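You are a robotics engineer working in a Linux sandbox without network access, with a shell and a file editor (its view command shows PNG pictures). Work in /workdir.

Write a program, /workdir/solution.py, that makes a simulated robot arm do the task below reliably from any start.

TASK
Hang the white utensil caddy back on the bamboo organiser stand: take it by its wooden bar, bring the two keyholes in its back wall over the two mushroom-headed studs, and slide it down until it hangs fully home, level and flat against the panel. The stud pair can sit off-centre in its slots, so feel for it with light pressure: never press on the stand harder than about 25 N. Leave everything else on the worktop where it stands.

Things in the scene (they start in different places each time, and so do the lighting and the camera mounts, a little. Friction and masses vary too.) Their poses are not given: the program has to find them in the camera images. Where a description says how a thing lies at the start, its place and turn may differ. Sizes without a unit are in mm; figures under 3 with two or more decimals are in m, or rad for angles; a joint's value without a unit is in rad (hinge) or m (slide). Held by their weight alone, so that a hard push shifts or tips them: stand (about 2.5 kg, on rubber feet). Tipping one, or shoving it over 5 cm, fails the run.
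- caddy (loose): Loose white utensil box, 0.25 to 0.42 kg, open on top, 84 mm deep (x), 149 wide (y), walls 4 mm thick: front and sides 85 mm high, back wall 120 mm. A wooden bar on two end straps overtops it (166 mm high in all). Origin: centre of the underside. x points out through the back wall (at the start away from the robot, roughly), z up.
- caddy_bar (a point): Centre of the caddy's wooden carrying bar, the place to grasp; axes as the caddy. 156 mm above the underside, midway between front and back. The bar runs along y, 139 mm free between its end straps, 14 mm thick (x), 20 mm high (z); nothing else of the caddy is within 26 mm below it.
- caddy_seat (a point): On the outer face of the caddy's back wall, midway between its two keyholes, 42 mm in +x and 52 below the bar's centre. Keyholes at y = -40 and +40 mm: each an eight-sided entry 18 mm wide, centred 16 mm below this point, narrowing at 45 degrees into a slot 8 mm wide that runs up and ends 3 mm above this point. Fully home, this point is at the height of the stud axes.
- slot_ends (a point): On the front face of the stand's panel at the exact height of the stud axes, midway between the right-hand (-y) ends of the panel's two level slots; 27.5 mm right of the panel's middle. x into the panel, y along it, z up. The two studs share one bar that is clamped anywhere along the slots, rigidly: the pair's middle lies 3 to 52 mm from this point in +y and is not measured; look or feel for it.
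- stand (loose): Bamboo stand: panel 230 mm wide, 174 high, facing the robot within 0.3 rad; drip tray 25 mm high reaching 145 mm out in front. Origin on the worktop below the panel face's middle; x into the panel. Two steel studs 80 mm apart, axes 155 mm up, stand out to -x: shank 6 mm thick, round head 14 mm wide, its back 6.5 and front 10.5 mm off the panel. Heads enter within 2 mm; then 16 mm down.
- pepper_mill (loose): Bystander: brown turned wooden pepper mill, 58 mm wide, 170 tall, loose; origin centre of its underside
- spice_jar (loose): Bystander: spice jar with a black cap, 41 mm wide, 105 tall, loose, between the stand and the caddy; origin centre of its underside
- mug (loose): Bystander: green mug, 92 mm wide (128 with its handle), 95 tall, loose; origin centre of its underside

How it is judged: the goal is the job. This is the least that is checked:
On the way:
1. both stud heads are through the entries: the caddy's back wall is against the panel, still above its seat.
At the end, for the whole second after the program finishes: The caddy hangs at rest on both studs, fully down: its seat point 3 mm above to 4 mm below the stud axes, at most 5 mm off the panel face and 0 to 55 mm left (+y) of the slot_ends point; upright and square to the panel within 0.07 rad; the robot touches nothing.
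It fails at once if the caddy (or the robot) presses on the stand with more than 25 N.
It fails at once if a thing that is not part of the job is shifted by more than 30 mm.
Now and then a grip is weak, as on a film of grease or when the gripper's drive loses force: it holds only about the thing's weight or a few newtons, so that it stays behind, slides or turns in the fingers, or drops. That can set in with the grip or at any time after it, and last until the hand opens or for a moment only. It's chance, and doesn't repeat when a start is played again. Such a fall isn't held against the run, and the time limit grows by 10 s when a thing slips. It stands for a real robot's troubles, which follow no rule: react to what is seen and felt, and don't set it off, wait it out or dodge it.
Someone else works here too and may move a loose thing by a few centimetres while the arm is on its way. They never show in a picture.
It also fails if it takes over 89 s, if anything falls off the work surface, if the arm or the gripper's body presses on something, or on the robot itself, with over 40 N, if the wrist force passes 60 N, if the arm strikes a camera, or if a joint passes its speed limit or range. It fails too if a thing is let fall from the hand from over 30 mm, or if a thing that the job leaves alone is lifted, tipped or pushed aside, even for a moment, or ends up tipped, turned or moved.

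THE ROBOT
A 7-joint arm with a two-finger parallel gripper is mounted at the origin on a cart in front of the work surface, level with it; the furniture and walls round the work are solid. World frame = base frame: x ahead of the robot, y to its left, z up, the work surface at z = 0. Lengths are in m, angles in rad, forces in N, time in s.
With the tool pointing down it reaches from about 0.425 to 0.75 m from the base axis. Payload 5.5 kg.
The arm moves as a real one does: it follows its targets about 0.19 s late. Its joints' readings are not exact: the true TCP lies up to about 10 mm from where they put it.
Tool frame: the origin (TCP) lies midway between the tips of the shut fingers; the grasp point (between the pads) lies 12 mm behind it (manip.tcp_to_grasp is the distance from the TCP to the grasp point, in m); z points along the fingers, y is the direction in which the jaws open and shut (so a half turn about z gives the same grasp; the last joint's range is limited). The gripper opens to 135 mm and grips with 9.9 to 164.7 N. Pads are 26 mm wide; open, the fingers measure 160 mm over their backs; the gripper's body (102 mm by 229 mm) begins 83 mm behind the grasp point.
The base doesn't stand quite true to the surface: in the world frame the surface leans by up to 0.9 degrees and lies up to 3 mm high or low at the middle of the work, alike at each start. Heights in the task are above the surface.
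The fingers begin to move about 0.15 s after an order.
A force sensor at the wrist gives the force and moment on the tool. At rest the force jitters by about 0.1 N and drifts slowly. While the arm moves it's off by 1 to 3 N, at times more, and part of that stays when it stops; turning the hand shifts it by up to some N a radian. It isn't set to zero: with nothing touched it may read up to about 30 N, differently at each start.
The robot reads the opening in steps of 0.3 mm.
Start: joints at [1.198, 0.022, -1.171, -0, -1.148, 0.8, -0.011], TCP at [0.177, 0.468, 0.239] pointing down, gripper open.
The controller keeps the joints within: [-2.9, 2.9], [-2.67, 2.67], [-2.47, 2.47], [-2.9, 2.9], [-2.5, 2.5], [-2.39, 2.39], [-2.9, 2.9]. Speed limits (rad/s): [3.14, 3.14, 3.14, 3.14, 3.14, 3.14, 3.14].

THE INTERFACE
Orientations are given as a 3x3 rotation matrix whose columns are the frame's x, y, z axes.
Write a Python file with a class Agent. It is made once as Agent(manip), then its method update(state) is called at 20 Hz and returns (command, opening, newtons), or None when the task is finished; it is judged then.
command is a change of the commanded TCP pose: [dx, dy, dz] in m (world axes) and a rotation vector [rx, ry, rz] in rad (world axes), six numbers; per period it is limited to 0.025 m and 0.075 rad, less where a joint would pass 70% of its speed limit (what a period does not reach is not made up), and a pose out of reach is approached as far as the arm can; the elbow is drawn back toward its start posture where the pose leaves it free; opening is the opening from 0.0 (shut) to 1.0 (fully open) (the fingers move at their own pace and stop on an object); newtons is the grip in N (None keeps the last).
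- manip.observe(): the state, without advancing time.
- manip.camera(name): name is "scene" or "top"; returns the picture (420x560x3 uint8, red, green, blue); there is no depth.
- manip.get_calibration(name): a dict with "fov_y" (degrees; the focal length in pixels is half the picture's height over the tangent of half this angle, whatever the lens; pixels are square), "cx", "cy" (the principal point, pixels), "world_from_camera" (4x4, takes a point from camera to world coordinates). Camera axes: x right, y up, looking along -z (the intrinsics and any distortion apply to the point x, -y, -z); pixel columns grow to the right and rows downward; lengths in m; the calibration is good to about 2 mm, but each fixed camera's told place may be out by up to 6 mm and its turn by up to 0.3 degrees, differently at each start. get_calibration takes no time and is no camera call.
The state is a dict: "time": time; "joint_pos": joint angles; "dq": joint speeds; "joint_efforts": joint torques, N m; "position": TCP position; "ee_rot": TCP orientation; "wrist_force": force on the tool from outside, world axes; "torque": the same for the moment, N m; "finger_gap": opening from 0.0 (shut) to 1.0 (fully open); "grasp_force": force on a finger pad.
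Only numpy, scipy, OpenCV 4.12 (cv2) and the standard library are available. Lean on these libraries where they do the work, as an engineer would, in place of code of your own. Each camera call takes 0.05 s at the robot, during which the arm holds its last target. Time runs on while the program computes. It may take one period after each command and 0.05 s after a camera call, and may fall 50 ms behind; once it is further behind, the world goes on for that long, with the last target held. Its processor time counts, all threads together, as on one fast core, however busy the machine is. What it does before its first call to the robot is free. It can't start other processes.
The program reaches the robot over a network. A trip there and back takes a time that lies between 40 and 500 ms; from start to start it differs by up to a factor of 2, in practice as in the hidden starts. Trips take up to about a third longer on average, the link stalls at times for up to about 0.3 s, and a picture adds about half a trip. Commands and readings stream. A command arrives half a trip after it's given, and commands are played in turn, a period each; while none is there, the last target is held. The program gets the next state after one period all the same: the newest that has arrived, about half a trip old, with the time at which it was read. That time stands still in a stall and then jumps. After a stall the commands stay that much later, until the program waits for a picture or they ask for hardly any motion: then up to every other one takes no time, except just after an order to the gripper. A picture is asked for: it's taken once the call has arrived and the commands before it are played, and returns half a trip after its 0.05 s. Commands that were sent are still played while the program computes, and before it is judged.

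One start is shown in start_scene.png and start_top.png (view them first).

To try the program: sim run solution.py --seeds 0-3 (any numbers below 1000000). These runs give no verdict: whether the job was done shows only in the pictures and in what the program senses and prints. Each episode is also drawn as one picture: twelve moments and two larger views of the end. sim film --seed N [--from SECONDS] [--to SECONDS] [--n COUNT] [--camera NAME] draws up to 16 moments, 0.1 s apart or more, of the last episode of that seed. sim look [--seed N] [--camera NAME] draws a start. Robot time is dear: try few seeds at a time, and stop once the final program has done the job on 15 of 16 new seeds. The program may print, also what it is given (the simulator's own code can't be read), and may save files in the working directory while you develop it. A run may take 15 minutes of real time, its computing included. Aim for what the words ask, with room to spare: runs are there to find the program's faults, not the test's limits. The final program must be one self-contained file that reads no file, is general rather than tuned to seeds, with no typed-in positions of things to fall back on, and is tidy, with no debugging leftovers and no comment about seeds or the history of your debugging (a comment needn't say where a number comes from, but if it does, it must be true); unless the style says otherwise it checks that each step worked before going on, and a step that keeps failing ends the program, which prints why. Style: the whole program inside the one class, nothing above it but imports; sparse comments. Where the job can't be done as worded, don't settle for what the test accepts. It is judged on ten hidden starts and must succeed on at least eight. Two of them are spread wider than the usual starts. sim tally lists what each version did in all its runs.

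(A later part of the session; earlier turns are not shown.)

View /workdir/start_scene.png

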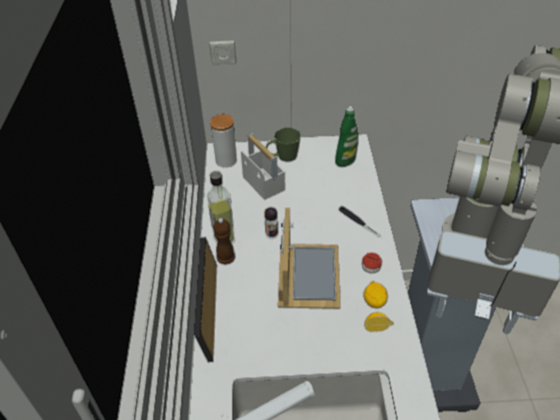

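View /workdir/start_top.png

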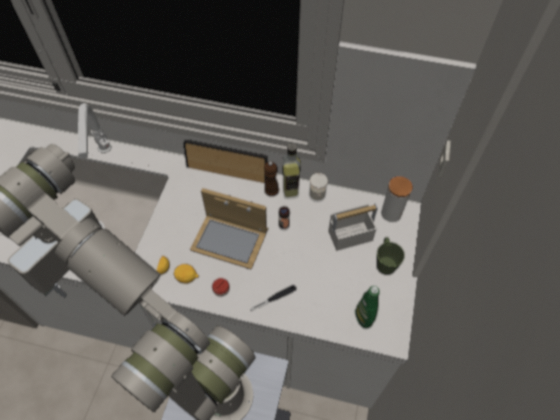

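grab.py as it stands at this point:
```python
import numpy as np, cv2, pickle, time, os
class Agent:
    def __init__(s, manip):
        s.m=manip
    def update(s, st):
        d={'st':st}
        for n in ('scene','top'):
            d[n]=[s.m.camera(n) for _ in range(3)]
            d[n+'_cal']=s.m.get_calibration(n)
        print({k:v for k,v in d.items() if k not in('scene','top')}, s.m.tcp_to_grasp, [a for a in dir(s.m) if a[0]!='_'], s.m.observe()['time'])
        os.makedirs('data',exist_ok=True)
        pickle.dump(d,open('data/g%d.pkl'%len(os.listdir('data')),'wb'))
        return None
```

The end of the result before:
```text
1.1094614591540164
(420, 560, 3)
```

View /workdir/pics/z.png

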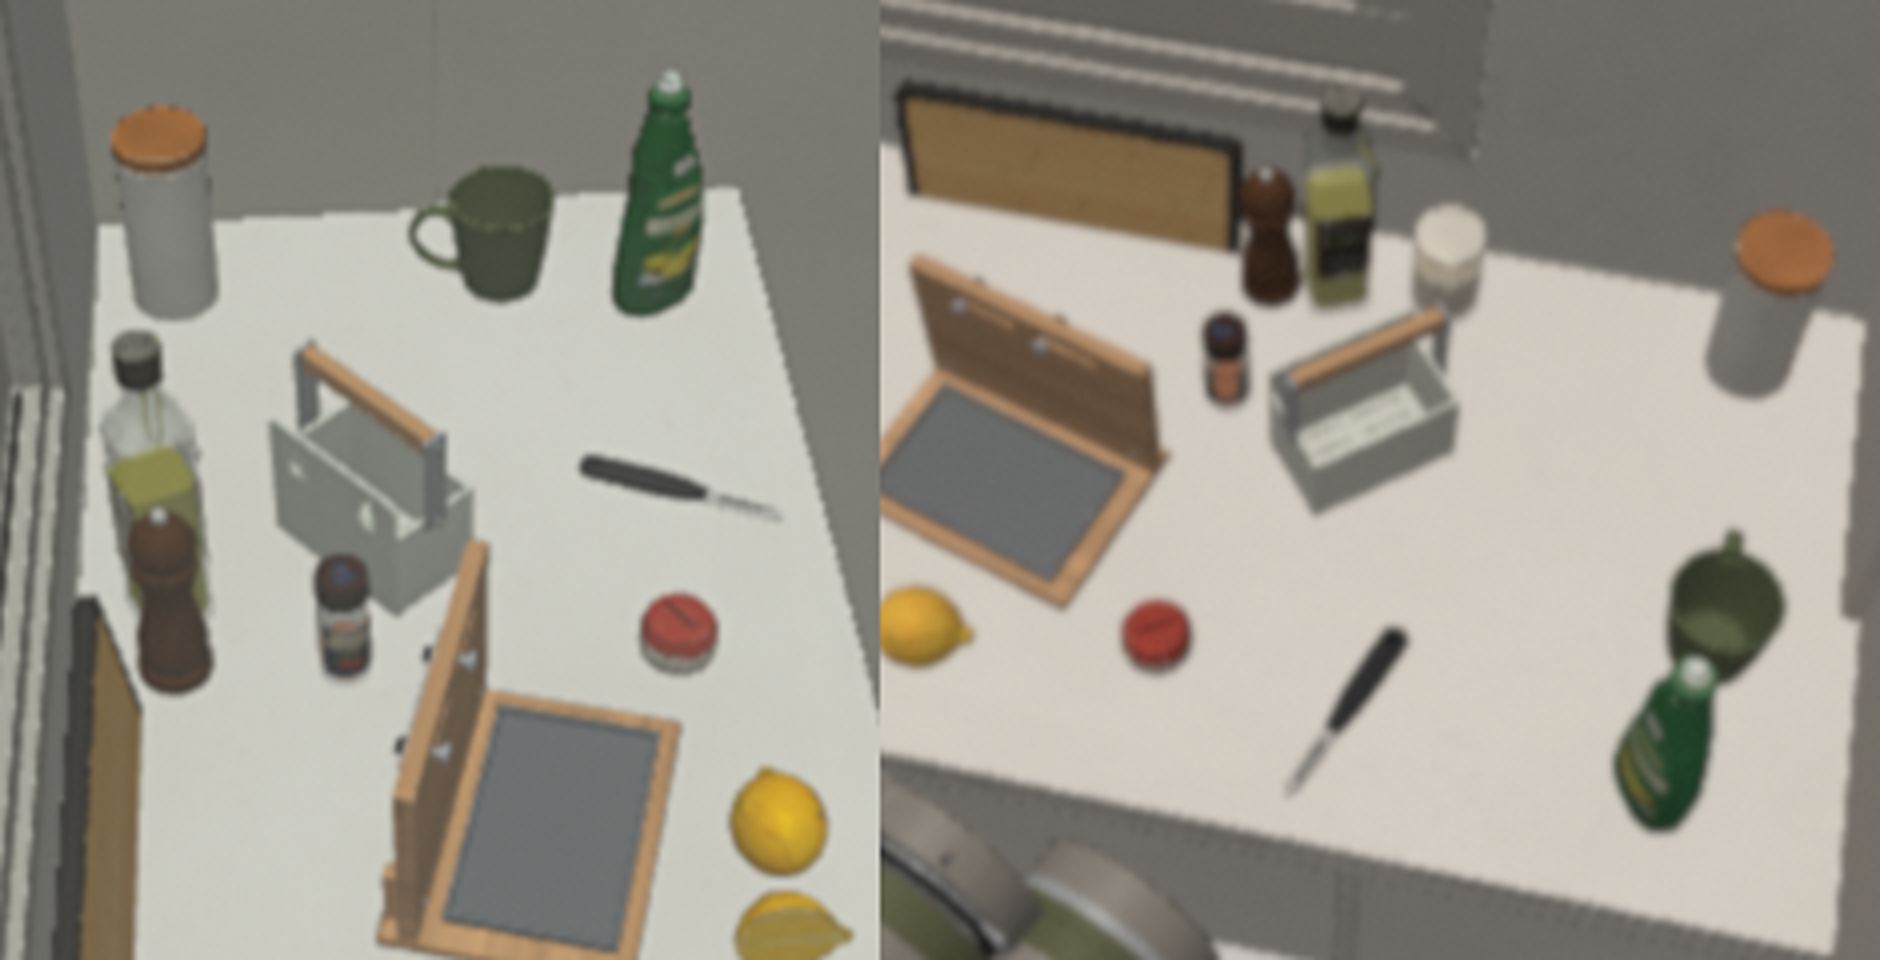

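```bash
cd /workdir; sed -i 's/range(3)/range(2)/; s/^        print.*/        print(s.m.observe()["time"])/' grab.py; sed -i "s/len(os.listdir('data'))/int(abs(st['wrist_force'][0])*1e5)/" grab.py; sim run grab.py --seeds 1-13 | grep -v peaks | tr '\n' ' '; ls -tr data; python3 -c "
import cv2,pickle,numpy as np,glob,os
fs=sorted(glob.glob('data/*.pkl'),key=os.path.getmtime)
for i,f in enumerate(fs): os.rename(f,'data/s%02d.pkl'%i)
T=[]
for f in sorted(glob.glob('data/s*.pkl')):
    d=pickle.load(open(f,'rb'))
    print([(round(d[n]['fov_y'],1),d[n]['world_from_camera'][:3,3].round(3)) for n in('scene_cal','top_cal')])
    T.append(np.hstack([d['scene'][0][80:380,170:420,::-1],d['top'][0][80:380,140:440,::-1]]))
T+=[T[0]*0]
cv2.imwrite('pics/z.png',np.vstack([np.hstack(T[i:i+3]) for i in range(0,15,3)]))
"
```

View /workdir/pics/z.png

```text
seed 1: ran (2.08 s)   printed:     0.725 seed 2: ran (2.09 s)   printed:     0.75 seed 3: ran (2.28 s)   printed:     0.9 seed 4: ran (1.97 s)   printed:     0.6333 seed 5: ran (2.04 s)   printed:     0.7 seed 6: ran (2.02 s)   printed:     0.6833 seed 7: ran (2.24 s)   printed:     0.8833 seed 8: ran (2.35 s)   printed:     0.9917 seed 9: ran (2.2 s)   printed:     0.8417 seed 10: ran (2.14 s)   printed:     0.7917 seed 11: ran (2.02 s)   printed:     0.6833 seed 12: ran (2.04 s)   printed:     0.7 seed 13: ran (2.1 s)   printed:     0.75 13 run g0.pkl
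g91391.pkl
g310252.pkl
g26134.pkl
g782912.pkl
g140597.pkl
g330819.pkl
g183848.pkl
g17857.pkl
g336263.pkl
g227115.pkl
g510883.pkl
g286300.pkl
g179541.pkl
[(40.5, array([0.639, 1.167, 1.319])), (44.4, array([-0.302, -0.231,  1.566]))]
[(40.5, array([0.655, 1.186, 1.321])), (44.4, array([-0.302, -0.242,  1.562]))]
[(40.5, array([0.644, 1.179, 1.332])), (44.4, array([-0.3  , -0.25 ,  1.585]))]
[(40.5, array([0.634, 1.167, 1.327])), (44.4, array([-0.315, -0.25 ,  1.591]))]
[(40.5, array([0.65 , 1.19 , 1.343])), (44.4, array([-0.3  , -0.243,  1.558]))]
[(40.5, array([0.644, 1.195, 1.321])), (44.4, array([-0.326, -0.243,  1.59 ]))]
[(40.5, array([0.657, 1.196, 1.345])), (44.4, array([-0.319, -0.261,  1.587]))]
[(40.5, array([0.626, 1.174, 1.317])), (44.4, array([-0.301, -0.232,  1.557]))]
[(40.5, array([0.624, 1.184, 1.34 ])), (44.4, array([-0.326, -0.237,  1.581]))]
[(40.5, array([0.636, 1.199, 1.319])), (44.4, array([-0.33 , -0.248,  1.588]))]
[(40.5, array([0.626, 1.189, 1.318])), (44.4, array([-0.312, -0.248,  1.592]))]
[(40.5, array([0.626, 1.191, 1.34 ])), (44.4, array([-0.324, -0.245,  1.56 ]))]
[(40.5, array([0.655, 1.183, 1.334])), (44.4, array([-0.32 , -0.252,  1.591]))]
[(40.5, array([0.644, 1.184, 1.321])), (44.4, array([-0.301, -0.258,  1.568]))]
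```

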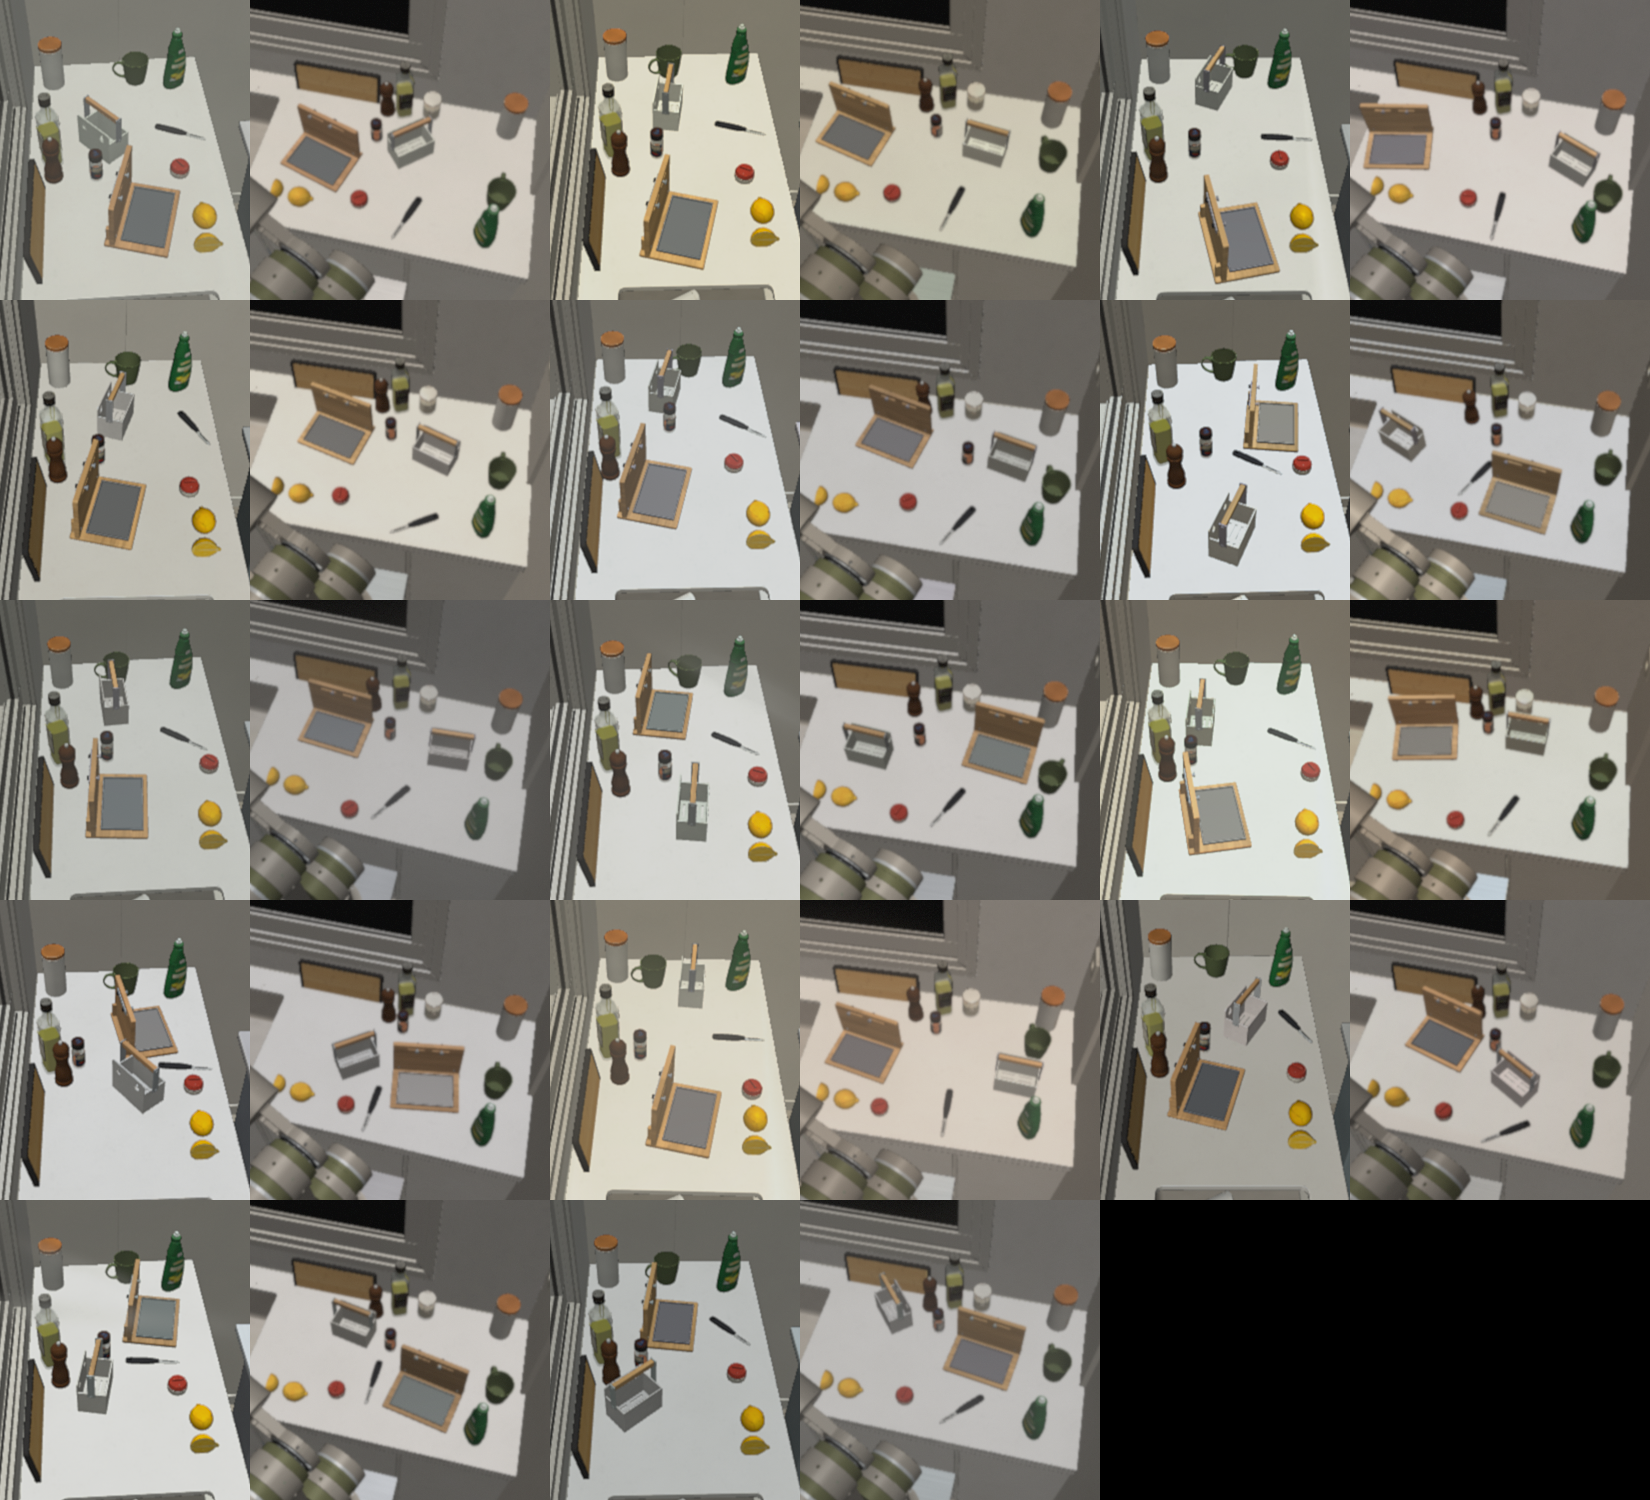

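```bash
cd /workdir; python3 -c "
import cv2,pickle,numpy as np
def crop(i,n,cx,cy,r=50):
    d=pickle.load(open('data/s%02d.pkl'%i,'rb'))
    im=np.mean(d[n],0).astype(np.uint8)
    return cv2.resize(im[cy-r:cy+r,cx-r:cx+r,::-1],None,fx=6,fy=6,interpolation=cv2.INTER_CUBIC)
T=[crop(2,'scene',305,310,55)[30:630,30:630],crop(2,'top',190,215),crop(11,'scene',275,275),crop(5,'scene',300,305),crop(13,'scene',255,275),crop(7,'scene',312,280),crop(9,'top',315,255),crop(9,'top',245,235),crop(11,'top',305,255)]
cv2.imwrite('pics/z.png',np.vstack([np.hstack(T[i:i+3]) for i in range(0,9,3)]))
"; sim look --seed 1 --camera foo
```

View /workdir/pics/z.png

```text
refused: cameras: scene, top
```

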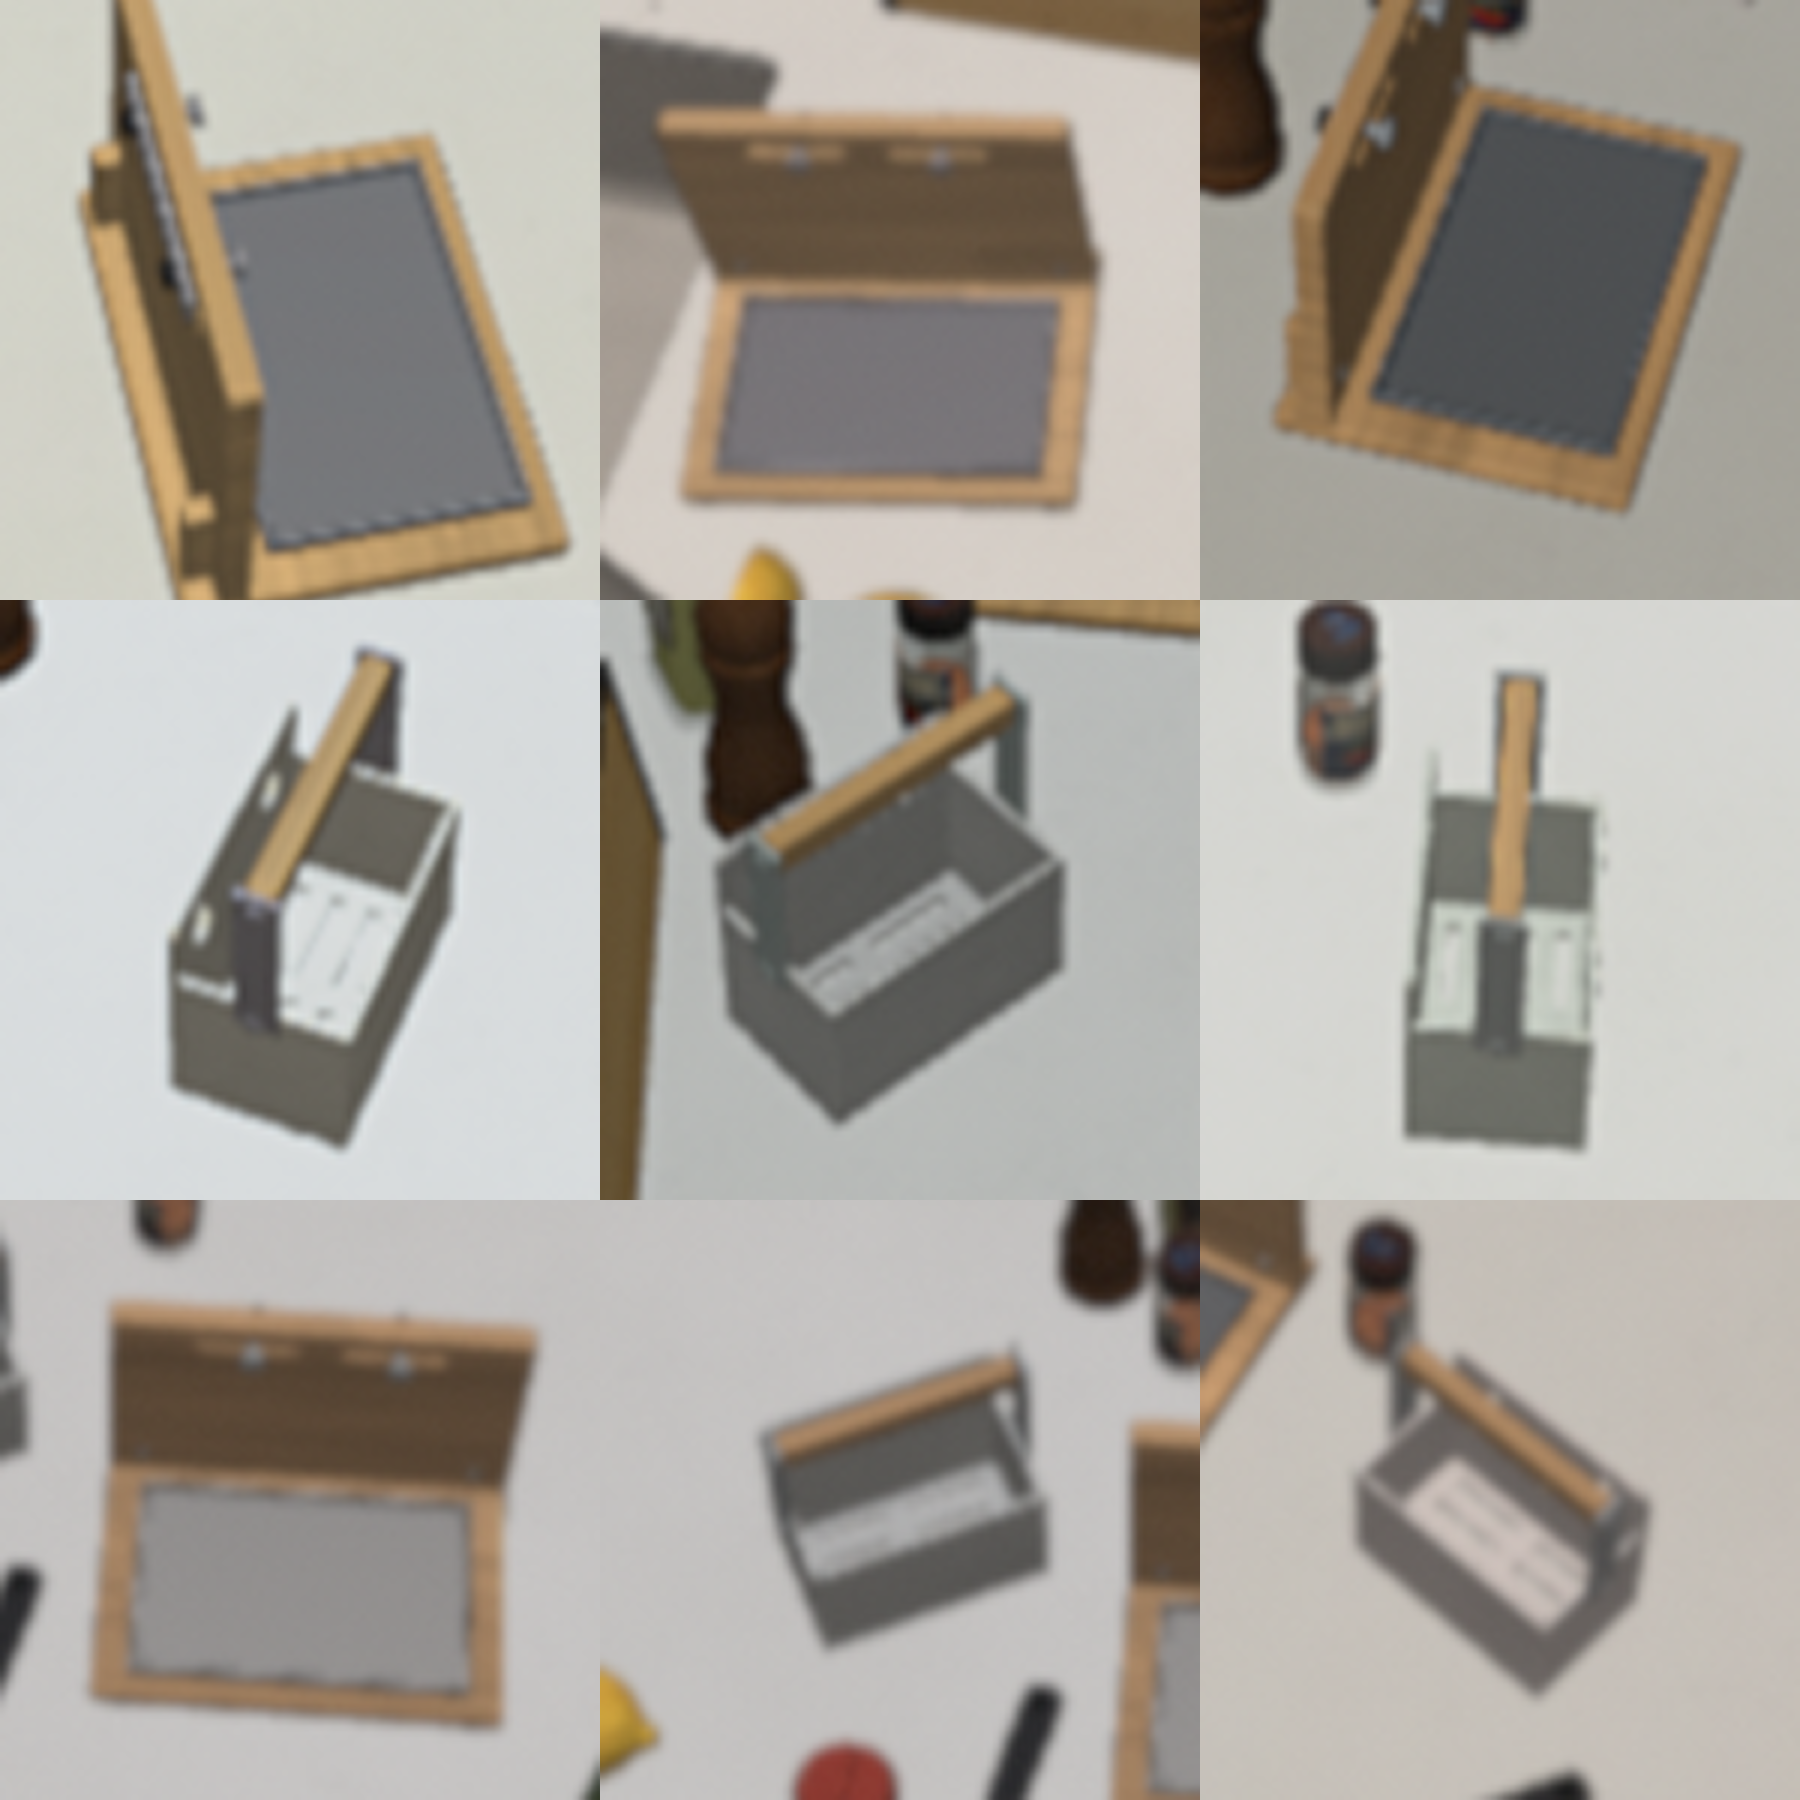

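```bash
cd /workdir; cat > vis.py <<'E'
import numpy as np, cv2
from scipy.spatial.transform import Rotation
cv2.setNumThreads(1)
class V:
    def lens(self,c):
        return dict(T=np.array(c['world_from_camera'],float),f=210/np.tan(np.radians(c['fov_y'])/2),c=np.array([c['cx'],c['cy']],float))
    @staticmethod
    def pose(x,y,z,yaw):
        T=np.eye(4);T[:3,:3]=Rotation.from_euler('z',yaw).as_matrix();T[:3,3]=x,y,z
        return T
    @staticmethod
    def apply(T,p):
        return np.asarray(p)@T[:3,:3].T+T[:3,3]
    def project(self,cam,p):
        q=(np.asarray(p)-cam['T'][:3,3])@cam['T'][:3,:3]
        return cam['c']+cam['f']*q[...,:2]/q[...,2:]*[-1,1]
    @staticmethod
    def corners(b):
        return np.stack(np.meshgrid(b[0:2],b[2:4],b[4:6]),-1).reshape(-1,3)*1e-3
    def plan_view(self,cam,img,z):
        g=np.dstack([self.gx,self.gy,np.full_like(self.gx,z)])
        return cv2.remap(img,self.project(cam,g).astype(np.float32),None,cv2.INTER_LINEAR)
    def features(self,cam,img):
        r,g,b=cv2.split(img)
        top=self.plan_view(cam,img,0)[25:95,40:210].reshape(-1,3)
        white=np.median(top[top.sum(1)>np.percentile(top.sum(1),55)],0)
        r,g,b=cv2.split(img/white.astype(np.float32))
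        sat=(r-b)/(r+.02); hue=(g-b)/np.maximum(r-b,.01)
        ramp=lambda v,a,b:np.clip((v-a)/(b-a),0,1)
        wood=ramp(sat,.15,.3)*ramp(sat,.72,.62)*ramp(hue,.25,.4)*ramp(hue,.9,.75)
        lit=wood*ramp(r,.5,.65)
        grey=ramp(abs(sat),.25,.15)*ramp(g,.88,.75)*ramp(g,.15,.25)
        return dict(wood=wood,lit=lit,grey=grey,white=white)
    def locate(self,feats,layers,yaws):
        step=.004
        k=np.arange(-50,51)*step*1e3; kx,ky=np.meshgrid(k,k,indexing='ij')
        views=[[self.plan_view(cam,f[name],z) for name,z,_ in layers] for cam,f in zip(self.cams,feats)]
        best=(-9,)
        for yaw in yaws:
            c,s=np.cos(yaw),np.sin(yaw); x,y=c*kx+s*ky,c*ky-s*kx
            kern=[]
            for _,_,rects in layers:
                K=0
                for x0,x1,y0,y1,w in rects:
                    m=np.clip(np.minimum(x-x0,x1-x)/4+.5,0,1)*np.clip(np.minimum(y-y0,y1-y)/4+.5,0,1)
                    K=K+w*m/m.sum()
                kern.append(K.astype(np.float32))
            maps=[sum(cv2.filter2D(v,-1,K,borderType=cv2.BORDER_CONSTANT) for v,K in zip(vs,kern)) for vs in views]
            tot=sum(cv2.dilate(m,np.ones((7,7))) for m in maps)+.05*sum(maps)
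            i,j=np.unravel_index(tot.argmax(),tot.shape)
            if tot[i,j]>best[0]: best=(tot[i,j],yaw,i,j,maps)
        sc,yaw,i,j,maps=best
        out=[]
        for m in maps:
            win=(abs(self.gx-self.gx[i,j])<.014)&(abs(self.gy-self.gy[i,j])<.014)
            a=np.unravel_index(np.where(win,m,-9).argmax(),m.shape)
            out.append((self.gx[a],self.gy[a],m[a]))
        return sc,yaw,np.array(out)
    def render(self,cam,roi,bodies,ss=3):
        u0,v0,u1,v1=roi; w,h=u1-u0,v1-v0
        u=((u0-.5+(np.arange(w*ss)+.5)/ss-cam['c'][0])/cam['f']).astype(np.float32)[None]
        v=((v0-.5+(np.arange(h*ss)+.5)/ss-cam['c'][1])/cam['f']).astype(np.float32)[:,None]
        depth=np.full((h*ss,w*ss),9,np.float32); label=np.zeros(depth.shape,np.int32)
        for T,boxes in bodies:
            M=(np.linalg.inv(T)@cam['T']).astype(np.float32)
            inv=[1/(M[a,0]*u-(M[a,1]*v+M[a,2]+np.float32(1e-7))) for a in range(3)]
            for b in boxes:
                px=(self.project(cam,self.apply(T,self.corners(b)))-[u0-.5,v0-.5])*ss
                (a0,b0),(a1,b1)=np.maximum(px.min(0),0).astype(int),np.maximum(px.max(0)+2,0).astype(int)
                win=np.s_[b0:b1,a0:a1]
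                near,far=[],[]
                for a in range(3):
                    t0,t1=(np.float32(b[2*a+k]*1e-3-M[a,3])*inv[a][win] for k in (0,1))
                    near.append(np.minimum(t0,t1)); far.append(np.maximum(t0,t1))
                t=np.maximum(np.maximum(near[0],near[1]),near[2])
                hit=(t<np.minimum(np.minimum(far[0],far[1]),far[2]))&(t<depth[win])
                depth[win][hit]=t[hit]
                label[win][hit]=(3*b[6]+1+(t==near[1])+2*((t==near[2])&(t!=near[1])))[hit]
        n=label.max()+1
        cell=(np.arange(h*ss)//ss)[:,None]*w+np.arange(w*ss)//ss
        cover=np.bincount((cell*n+label).ravel(),minlength=w*h*n).reshape(h,w,n).astype(np.float32)/ss**2
        k=np.ones((ss*3,ss*3),np.uint8)
        front=cv2.erode(depth,k)[ss//2::ss,ss//2::ss]
        return cv2.GaussianBlur(cover,(0,0),cam['blur']),front
    def compare(self,cam,img,bodies,ss=3):
        T,boxes=bodies[0]
        px=self.project(cam,self.apply(T,np.vstack([self.corners(b) for b in boxes])))
        u0,v0=np.maximum(px.min(0)-7,0).astype(int); u1,v1=np.minimum(px.max(0)+8,(560,420)).astype(int)
        cover,depth=self.render(cam,(u0,v0,u1,v1),bodies,ss)
        obs=img[v0:v1,u0:u1]
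        out=cv2.erode((cover[...,0]>.97).astype(np.float32),np.ones((2,2)) if 0 else np.ones((1,1)))
        back=cv2.GaussianBlur(obs*out[...,None],(0,0),1.2,borderType=0)/(cv2.GaussianBlur(out,(0,0),1.2,borderType=0)[...,None]+1e-9)
        A=cover[...,1:].reshape(-1,cover.shape[2]-1); y=(obs-cover[...,:1]*back).reshape(-1,3)
        w=np.ones(len(y),np.float32)
        for _ in range(3):
            Aw=A*w[:,None]
            col=np.linalg.solve(Aw.T@A+1e-2*np.eye(A.shape[1]),Aw.T@y+1e-2*128).astype(np.float32)
            res=y-A@col
            w=1/(1+(res**2).mean(1)/15**2)
        res=res.reshape(obs.shape)
        return dict(roi=(u0,v0,u1,v1),res=res,model=obs-res,depth=depth,cover=cover,col=col,back=back)
    def normal_eq(self,cam,img,bodies,scale,ss=3):
        c=self.compare(cam,img,bodies,ss)
        u0,v0,u1,v1=c['roi']; m=c['depth']<8
        vv,uu=np.nonzero(m); d=c['depth'][m]
        p=self.apply(cam['T'],np.c_[(uu+u0-cam['c'][0])/cam['f']*d,-(vv+v0-cam['c'][1])/cam['f']*d,-d])
        gu,gv=(cv2.Sobel(c['model'],-1,a,1-a,ksize=3,scale=1/8)[m] for a in (1,0))
        R=cam['T'][:3,:3]; T=bodies[0][0]
        du=(R[:,0]+R[:,2]*((uu+u0-cam['c'][0])/cam['f'])[:,None])*(cam['f']/d)[:,None]
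        dv=(-R[:,1]+R[:,2]*((vv+v0-cam['c'][1])/cam['f'])[:,None])*(cam['f']/d)[:,None]
        arm=p-T[:3,3]
        Ju,Jv=np.c_[du,np.cross(arm,du)],np.c_[dv,np.cross(arm,dv)]
        J=-(gu[:,:,None]*Ju[:,None]+gv[:,:,None]*Jv[:,None])
        r=c['res'][m]; e=(r**2).mean(1); w=1/(1+e/scale**2)
        Jw=(J*w[:,None,None]).reshape(-1,6)
        return Jw.T@J.reshape(-1,6),Jw.T@r.ravel(),np.log1p(e/100).mean()
    def fit(self,views,T,boxes,dofs,others=(),n=10):
        T=T.copy(); B=np.eye(6)[:,dofs]
        for it in range(n):
            eq=[self.normal_eq(cam,img,[(T,boxes),*others],40 if it<n//2 else 20) for cam,img in views]
            H=sum(e[0] for e in eq); g=sum(e[1] for e in eq)
            d=B@np.linalg.solve(B.T@H@B,B.T@g)
            T[:3,3]+=d[:3]; T[:3,:3]=Rotation.from_rotvec(d[3:]).as_matrix()@T[:3,:3]
        return T,[e[2] for e in eq]
    def __init__(self,cals):
        self.cams=[self.lens(c) for c in cals]
        self.cams[0]['blur']=.55;self.cams[1]['blur']=.8
        self.gx,self.gy=np.meshgrid(np.arange(.3,.95,.004),np.arange(-.55,.55,.004),indexing='ij')
def stand(p):
    return [(0,p['t'],-115,115,25,174,0),(-145,p['back'],-p['w'],p['w'],p['z0'],25,0),
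      (p['m0'],p['m1'],-p['mw'],p['mw'],20,p['mz'],1),
      (p['t'],p['t']+p['pt'],p['py0'],p['py1'],25,p['ph'],0),(p['t'],p['t']+p['pt'],-p['py1'],-p['py0'],25,p['ph'],0)]
SP=dict(t=13,back=35,w=115,z0=10,m0=-132,m1=-10,mw=98,mz=26,pt=14,py0=85,py1=103,ph=75)
def caddy(p):
    return [(-42,42,-74.5,74.5,0,p['fl'],2),(-42,-38,-74.5,74.5,0,85,2),(38,42,-74.5,74.5,0,120,2),(-42,42,-74.5,-70.5,0,85,2),(-42,42,70.5,74.5,0,85,2),
      (-7,7,-69.5,69.5,146,166,3),(-p['sw'],p['sw'],69.5,p['sy'],p['s0'],p['s1'],4),(-p['sw'],p['sw'],-p['sy'],-69.5,p['s0'],p['s1'],4)]
CP=dict(fl=4,sw=10,sy=76,s0=75,s1=166)
SL=[('lit',.025,[(-145,-130,-115,115,.5),(-145,0,-115,-98,.3),(-145,0,98,115,.3),(-120,-30,-88,88,-.5)]),('grey',.025,[(-128,-30,-92,92,.6)]),('lit',.174,[(0,13,-115,115,.5)])]
CL=[('lit',.166,[(-7,7,-68,68,1),(-32,-16,-68,68,-.6),(16,32,-68,68,-.6),(-8,8,80,100,-.3),(-8,8,-100,-80,-.3)]),('grey',.06,[(-42,42,-75,75,.6)])]
E
cat > t1.py <<'E'
from vis import *
import pickle,time,glob
res={};T=[]
for f in sorted(glob.glob('data/s*.pkl')):
    d=pickle.load(open(f,'rb')); v=V([d['scene_cal'],d['top_cal']])
    ims=[d[n][0].astype(np.float32) for n in('scene','top')]
    t=time.process_time()
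    fe=[v.features(c,i) for c,i in zip(v.cams,ims)]
    S=v.locate(fe,SL,np.arange(-.48,.49,.06)); C=v.locate(fe,CL,np.arange(-1.2,1.21,.08))
    t1=time.process_time()-t
    print(f,round(t1,2)); row=[];res[f]=[]
    for (sc,yaw,o),bx in((S,stand(SP)),(C,caddy(CP))):
        for k in range(2):
            t=time.process_time()
            P,e=v.fit([(v.cams[k],ims[k])],v.pose(*o[k,:2],0,yaw),bx,[0,1,5])
            res[f].append(P)
            print('  ',round(sc,2),round(yaw,2),o[k].round(3),'->',P[:2,3].round(4),round(np.arctan2(P[1,0],P[0,0]),3),np.round(e,2),round(time.process_time()-t,2))
            c=v.compare(v.cams[k],ims[k],[(P,bx)])
            for im in (c['model']+c['res'],c['model'],128+2*c['res']):
                z=np.zeros((130,110,3)); h,w=im.shape[:2]; z[:min(h,130),:min(w,110)]=im[:130,:110]; row.append(z)
    T.append(np.vstack([np.hstack(row[:6]),np.hstack(row[6:])[:90]]))
pickle.dump(res,open('poses.pkl','wb'))
cv2.imwrite('pics/z.png',cv2.resize(np.vstack([T[2],T[5],T[11]]).clip(0,255).astype(np.uint8)[...,::-1],None,fx=3,fy=3,interpolation=cv2.INTER_NEAREST))
E
OMP_NUM_THREADS=1 OPENBLAS_NUM_THREADS=1 python3 t1.py
```

View /workdir/pics/z.png

```text
data/s00.pkl 3.5
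   3.99 -0.3 [0.552 0.206 1.899] -> [0.5521 0.2061] -0.29 [0.43] 0.14
   3.99 -0.3 [0.564 0.194 1.936] -> [0.5664 0.1959] -0.292 [0.34] 0.11
   2.85 0.72 [ 0.596 -0.066  1.442] -> [ 0.5958 -0.0748] 0.677 [0.49] 0.1
   2.85 0.72 [ 0.608 -0.082  1.275] -> [ 0.6094 -0.0827] 0.704 [0.51] 0.08
data/s01.pkl 3.84
   4.07 -0.24 [0.632 0.274 1.958] -> [0.6306 0.269 ] -0.259 [0.57] 0.18
   4.07 -0.24 [0.62  0.266 1.95 ] -> [0.6198 0.2652] -0.262 [0.37] 0.11
   2.7 -0.16 [ 0.596 -0.17   1.345] -> [ 0.5947 -0.1747] -0.144 [0.63] 0.07
   2.7 -0.16 [ 0.58  -0.178  1.263] -> [ 0.5825 -0.1772] -0.16 [0.42] 0.07
data/s02.pkl 3.29
   3.95 0.18 [0.584 0.318 1.837] -> [0.583 0.315] 0.196 [0.64] 0.14
   3.95 0.18 [0.576 0.31  1.945] -> [0.5774 0.3089] 0.193 [0.34] 0.08
   2.89 -0.4 [ 0.576 -0.306  1.438] -> [ 0.5753 -0.309 ] -0.404 [0.53] 0.07
   2.89 -0.4 [ 0.568 -0.31   1.327] -> [ 0.5702 -0.3099] -0.414 [0.55] 0.08
data/s03.pkl 3.11
   4.12 -0.24 [0.656 0.19  1.972] -> [0.6558 0.1877] -0.244 [0.47] 0.13
   4.12 -0.24 [0.66 0.17 1.99] -> [0.6635 0.1712] -0.248 [0.38] 0.1
   2.77 -0.32 [ 0.572 -0.154  1.321] -> [ 0.5702 -0.1613] -0.319 [0.49] 0.08
   2.77 -0.32 [ 0.576 -0.178  1.345] -> [ 0.5777 -0.1771] -0.339 [0.59] 0.08
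data/s04.pkl 3.16
   4.04 -0.24 [0.68  0.13  1.928] -> [0.6788 0.125 ] -0.249 [0.59] 0.11
   4.04 -0.24 [0.672 0.122 1.926] -> [0.6737 0.121 ] -0.251 [0.39] 0.1
   2.89 -0.24 [ 0.584 -0.282  1.413] -> [ 0.584  -0.2822] -0.23 [0.62] 0.07
   2.89 -0.24 [ 0.576 -0.274  1.362] -> [ 0.5775 -0.2758] -0.253 [0.46] 0.08
data/s05.pkl 3.26
   3.9 -0.12 [ 0.476 -0.162  1.82 ] -> [ 0.4736 -0.1643] -0.128 [0.85] 0.11
   3.9 -0.12 [ 0.468 -0.162  1.908] -> [ 0.4683 -0.1649] -0.137 [0.3] 0.14
   2.61 -0.4 [0.568 0.29  1.241] -> [0.5661 0.2854] -0.414 [0.63] 0.1
   2.61 -0.4 [0.564 0.29  1.248] -> [0.5678 0.294 ] -0.443 [0.57] 0.08
data/s06.pkl 3.22
   3.97 -0.06 [0.664 0.182 1.905] -> [0.663  0.1792] -0.072 [0.54] 0.1
   3.97 -0.06 [0.652 0.174 1.904] -> [0.6521 0.1733] -0.072 [0.32] 0.1
   2.87 0.08 [ 0.6   -0.23   1.427] -> [ 0.5975 -0.2335] 0.072 [0.48] 0.07
   2.87 0.08 [ 0.584 -0.238  1.356] -> [ 0.5856 -0.2355] 0.069 [0.28] 0.07
data/s07.pkl 3.35
   3.99 -0.18 [ 0.644 -0.242  1.878] -> [ 0.6442 -0.2451] -0.166 [0.61] 0.09
   3.99 -0.18 [ 0.648 -0.254  1.933] -> [ 0.6485 -0.2556] -0.164 [0.33] 0.11
   2.69 -0.08 [0.516 0.198 1.221] -> [0.5167 0.195 ] -0.113 [0.59] 0.08
   2.69 -0.08 [0.52  0.198 1.344] -> [0.5219 0.2006] -0.128 [0.59] 0.08
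data/s08.pkl 3.15
   4.08 0.18 [0.66  0.222 1.893] -> [0.66   0.2162] 0.171 [0.7] 0.11
   4.08 0.18 [0.652 0.218 1.994] -> [0.6559 0.2154] 0.169 [0.39] 0.08
   2.86 -0.08 [ 0.648 -0.154  1.379] -> [ 0.6479 -0.1547] -0.061 [0.75] 0.06
   2.86 -0.08 [ 0.64  -0.154  1.354] -> [ 0.6447 -0.1523] -0.07 [0.45] 0.06
data/s09.pkl 3.23
   3.77 0.18 [ 0.528 -0.13   1.676] -> [ 0.5271 -0.1337] 0.162 [0.9] 0.09
   3.77 0.18 [ 0.528 -0.146  1.932] -> [ 0.532  -0.1481] 0.16 [0.4] 0.09
   2.75 0.64 [0.516 0.094 1.254] -> [0.5081 0.099 ] 0.627 [0.56] 0.1
   2.75 0.64 [0.512 0.094 1.363] -> [0.515  0.0961] 0.636 [0.47] 0.07
data/s10.pkl 3.69
   4.02 -0.24 [0.588 0.226 1.898] -> [0.5886 0.223 ] -0.209 [0.46] 0.18
   4.02 -0.24 [0.588 0.214 1.942] -> [0.5902 0.2148] -0.213 [0.29] 0.15
   2.75 -0.08 [ 0.5   -0.302  1.329] -> [ 0.5008 -0.3059] -0.08 [0.46] 0.1
   2.75 -0.08 [ 0.496 -0.31   1.298] -> [ 0.4998 -0.3115] -0.09 [0.3] 0.11
data/s11.pkl 3.91
   4.16 -0.3 [0.652 0.134 1.978] -> [0.6523 0.1323] -0.278 [0.35] 0.21
   4.16 -0.3 [0.64  0.126 1.997] -> [0.6436 0.1275] -0.283 [0.4] 0.16
   2.35 -0.56 [ 0.472 -0.13   1.074] -> [ 0.4727 -0.1331] -0.524 [0.29] 0.11
   2.35 -0.56 [ 0.46  -0.138  1.174] -> [ 0.4663 -0.1292] -0.546 [0.54] 0.12
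data/s12.pkl 3.64
   3.79 -0.18 [ 0.488 -0.19   1.778] -> [ 0.4875 -0.1927] -0.187 [0.67] 0.1
   3.79 -0.18 [ 0.484 -0.19   1.834] -> [ 0.4859 -0.1942] -0.201 [0.34] 0.14
   2.61 -0.24 [0.632 0.114 1.264] -> [0.6306 0.1097] -0.194 [0.6] 0.09
   2.61 -0.24 [0.632 0.118 1.226] -> [0.6331 0.1176] -0.213 [0.64] 0.1
data/s13.pkl 3.77
   3.97 -0.12 [ 0.612 -0.162  1.859] -> [ 0.609 -0.168] -0.142 [0.57] 0.16
   3.97 -0.12 [ 0.62  -0.17   1.947] -> [ 0.6237 -0.1715] -0.144 [0.26] 0.18
   2.43 -0.88 [0.664 0.182 1.416] -> [0.6645 0.1795] -0.869 [0.52] 0.19
   2.43 -0.88 [0.668 0.174 0.91 ] -> [0.686  0.1887] -0.884 [0.33] 0.13
```

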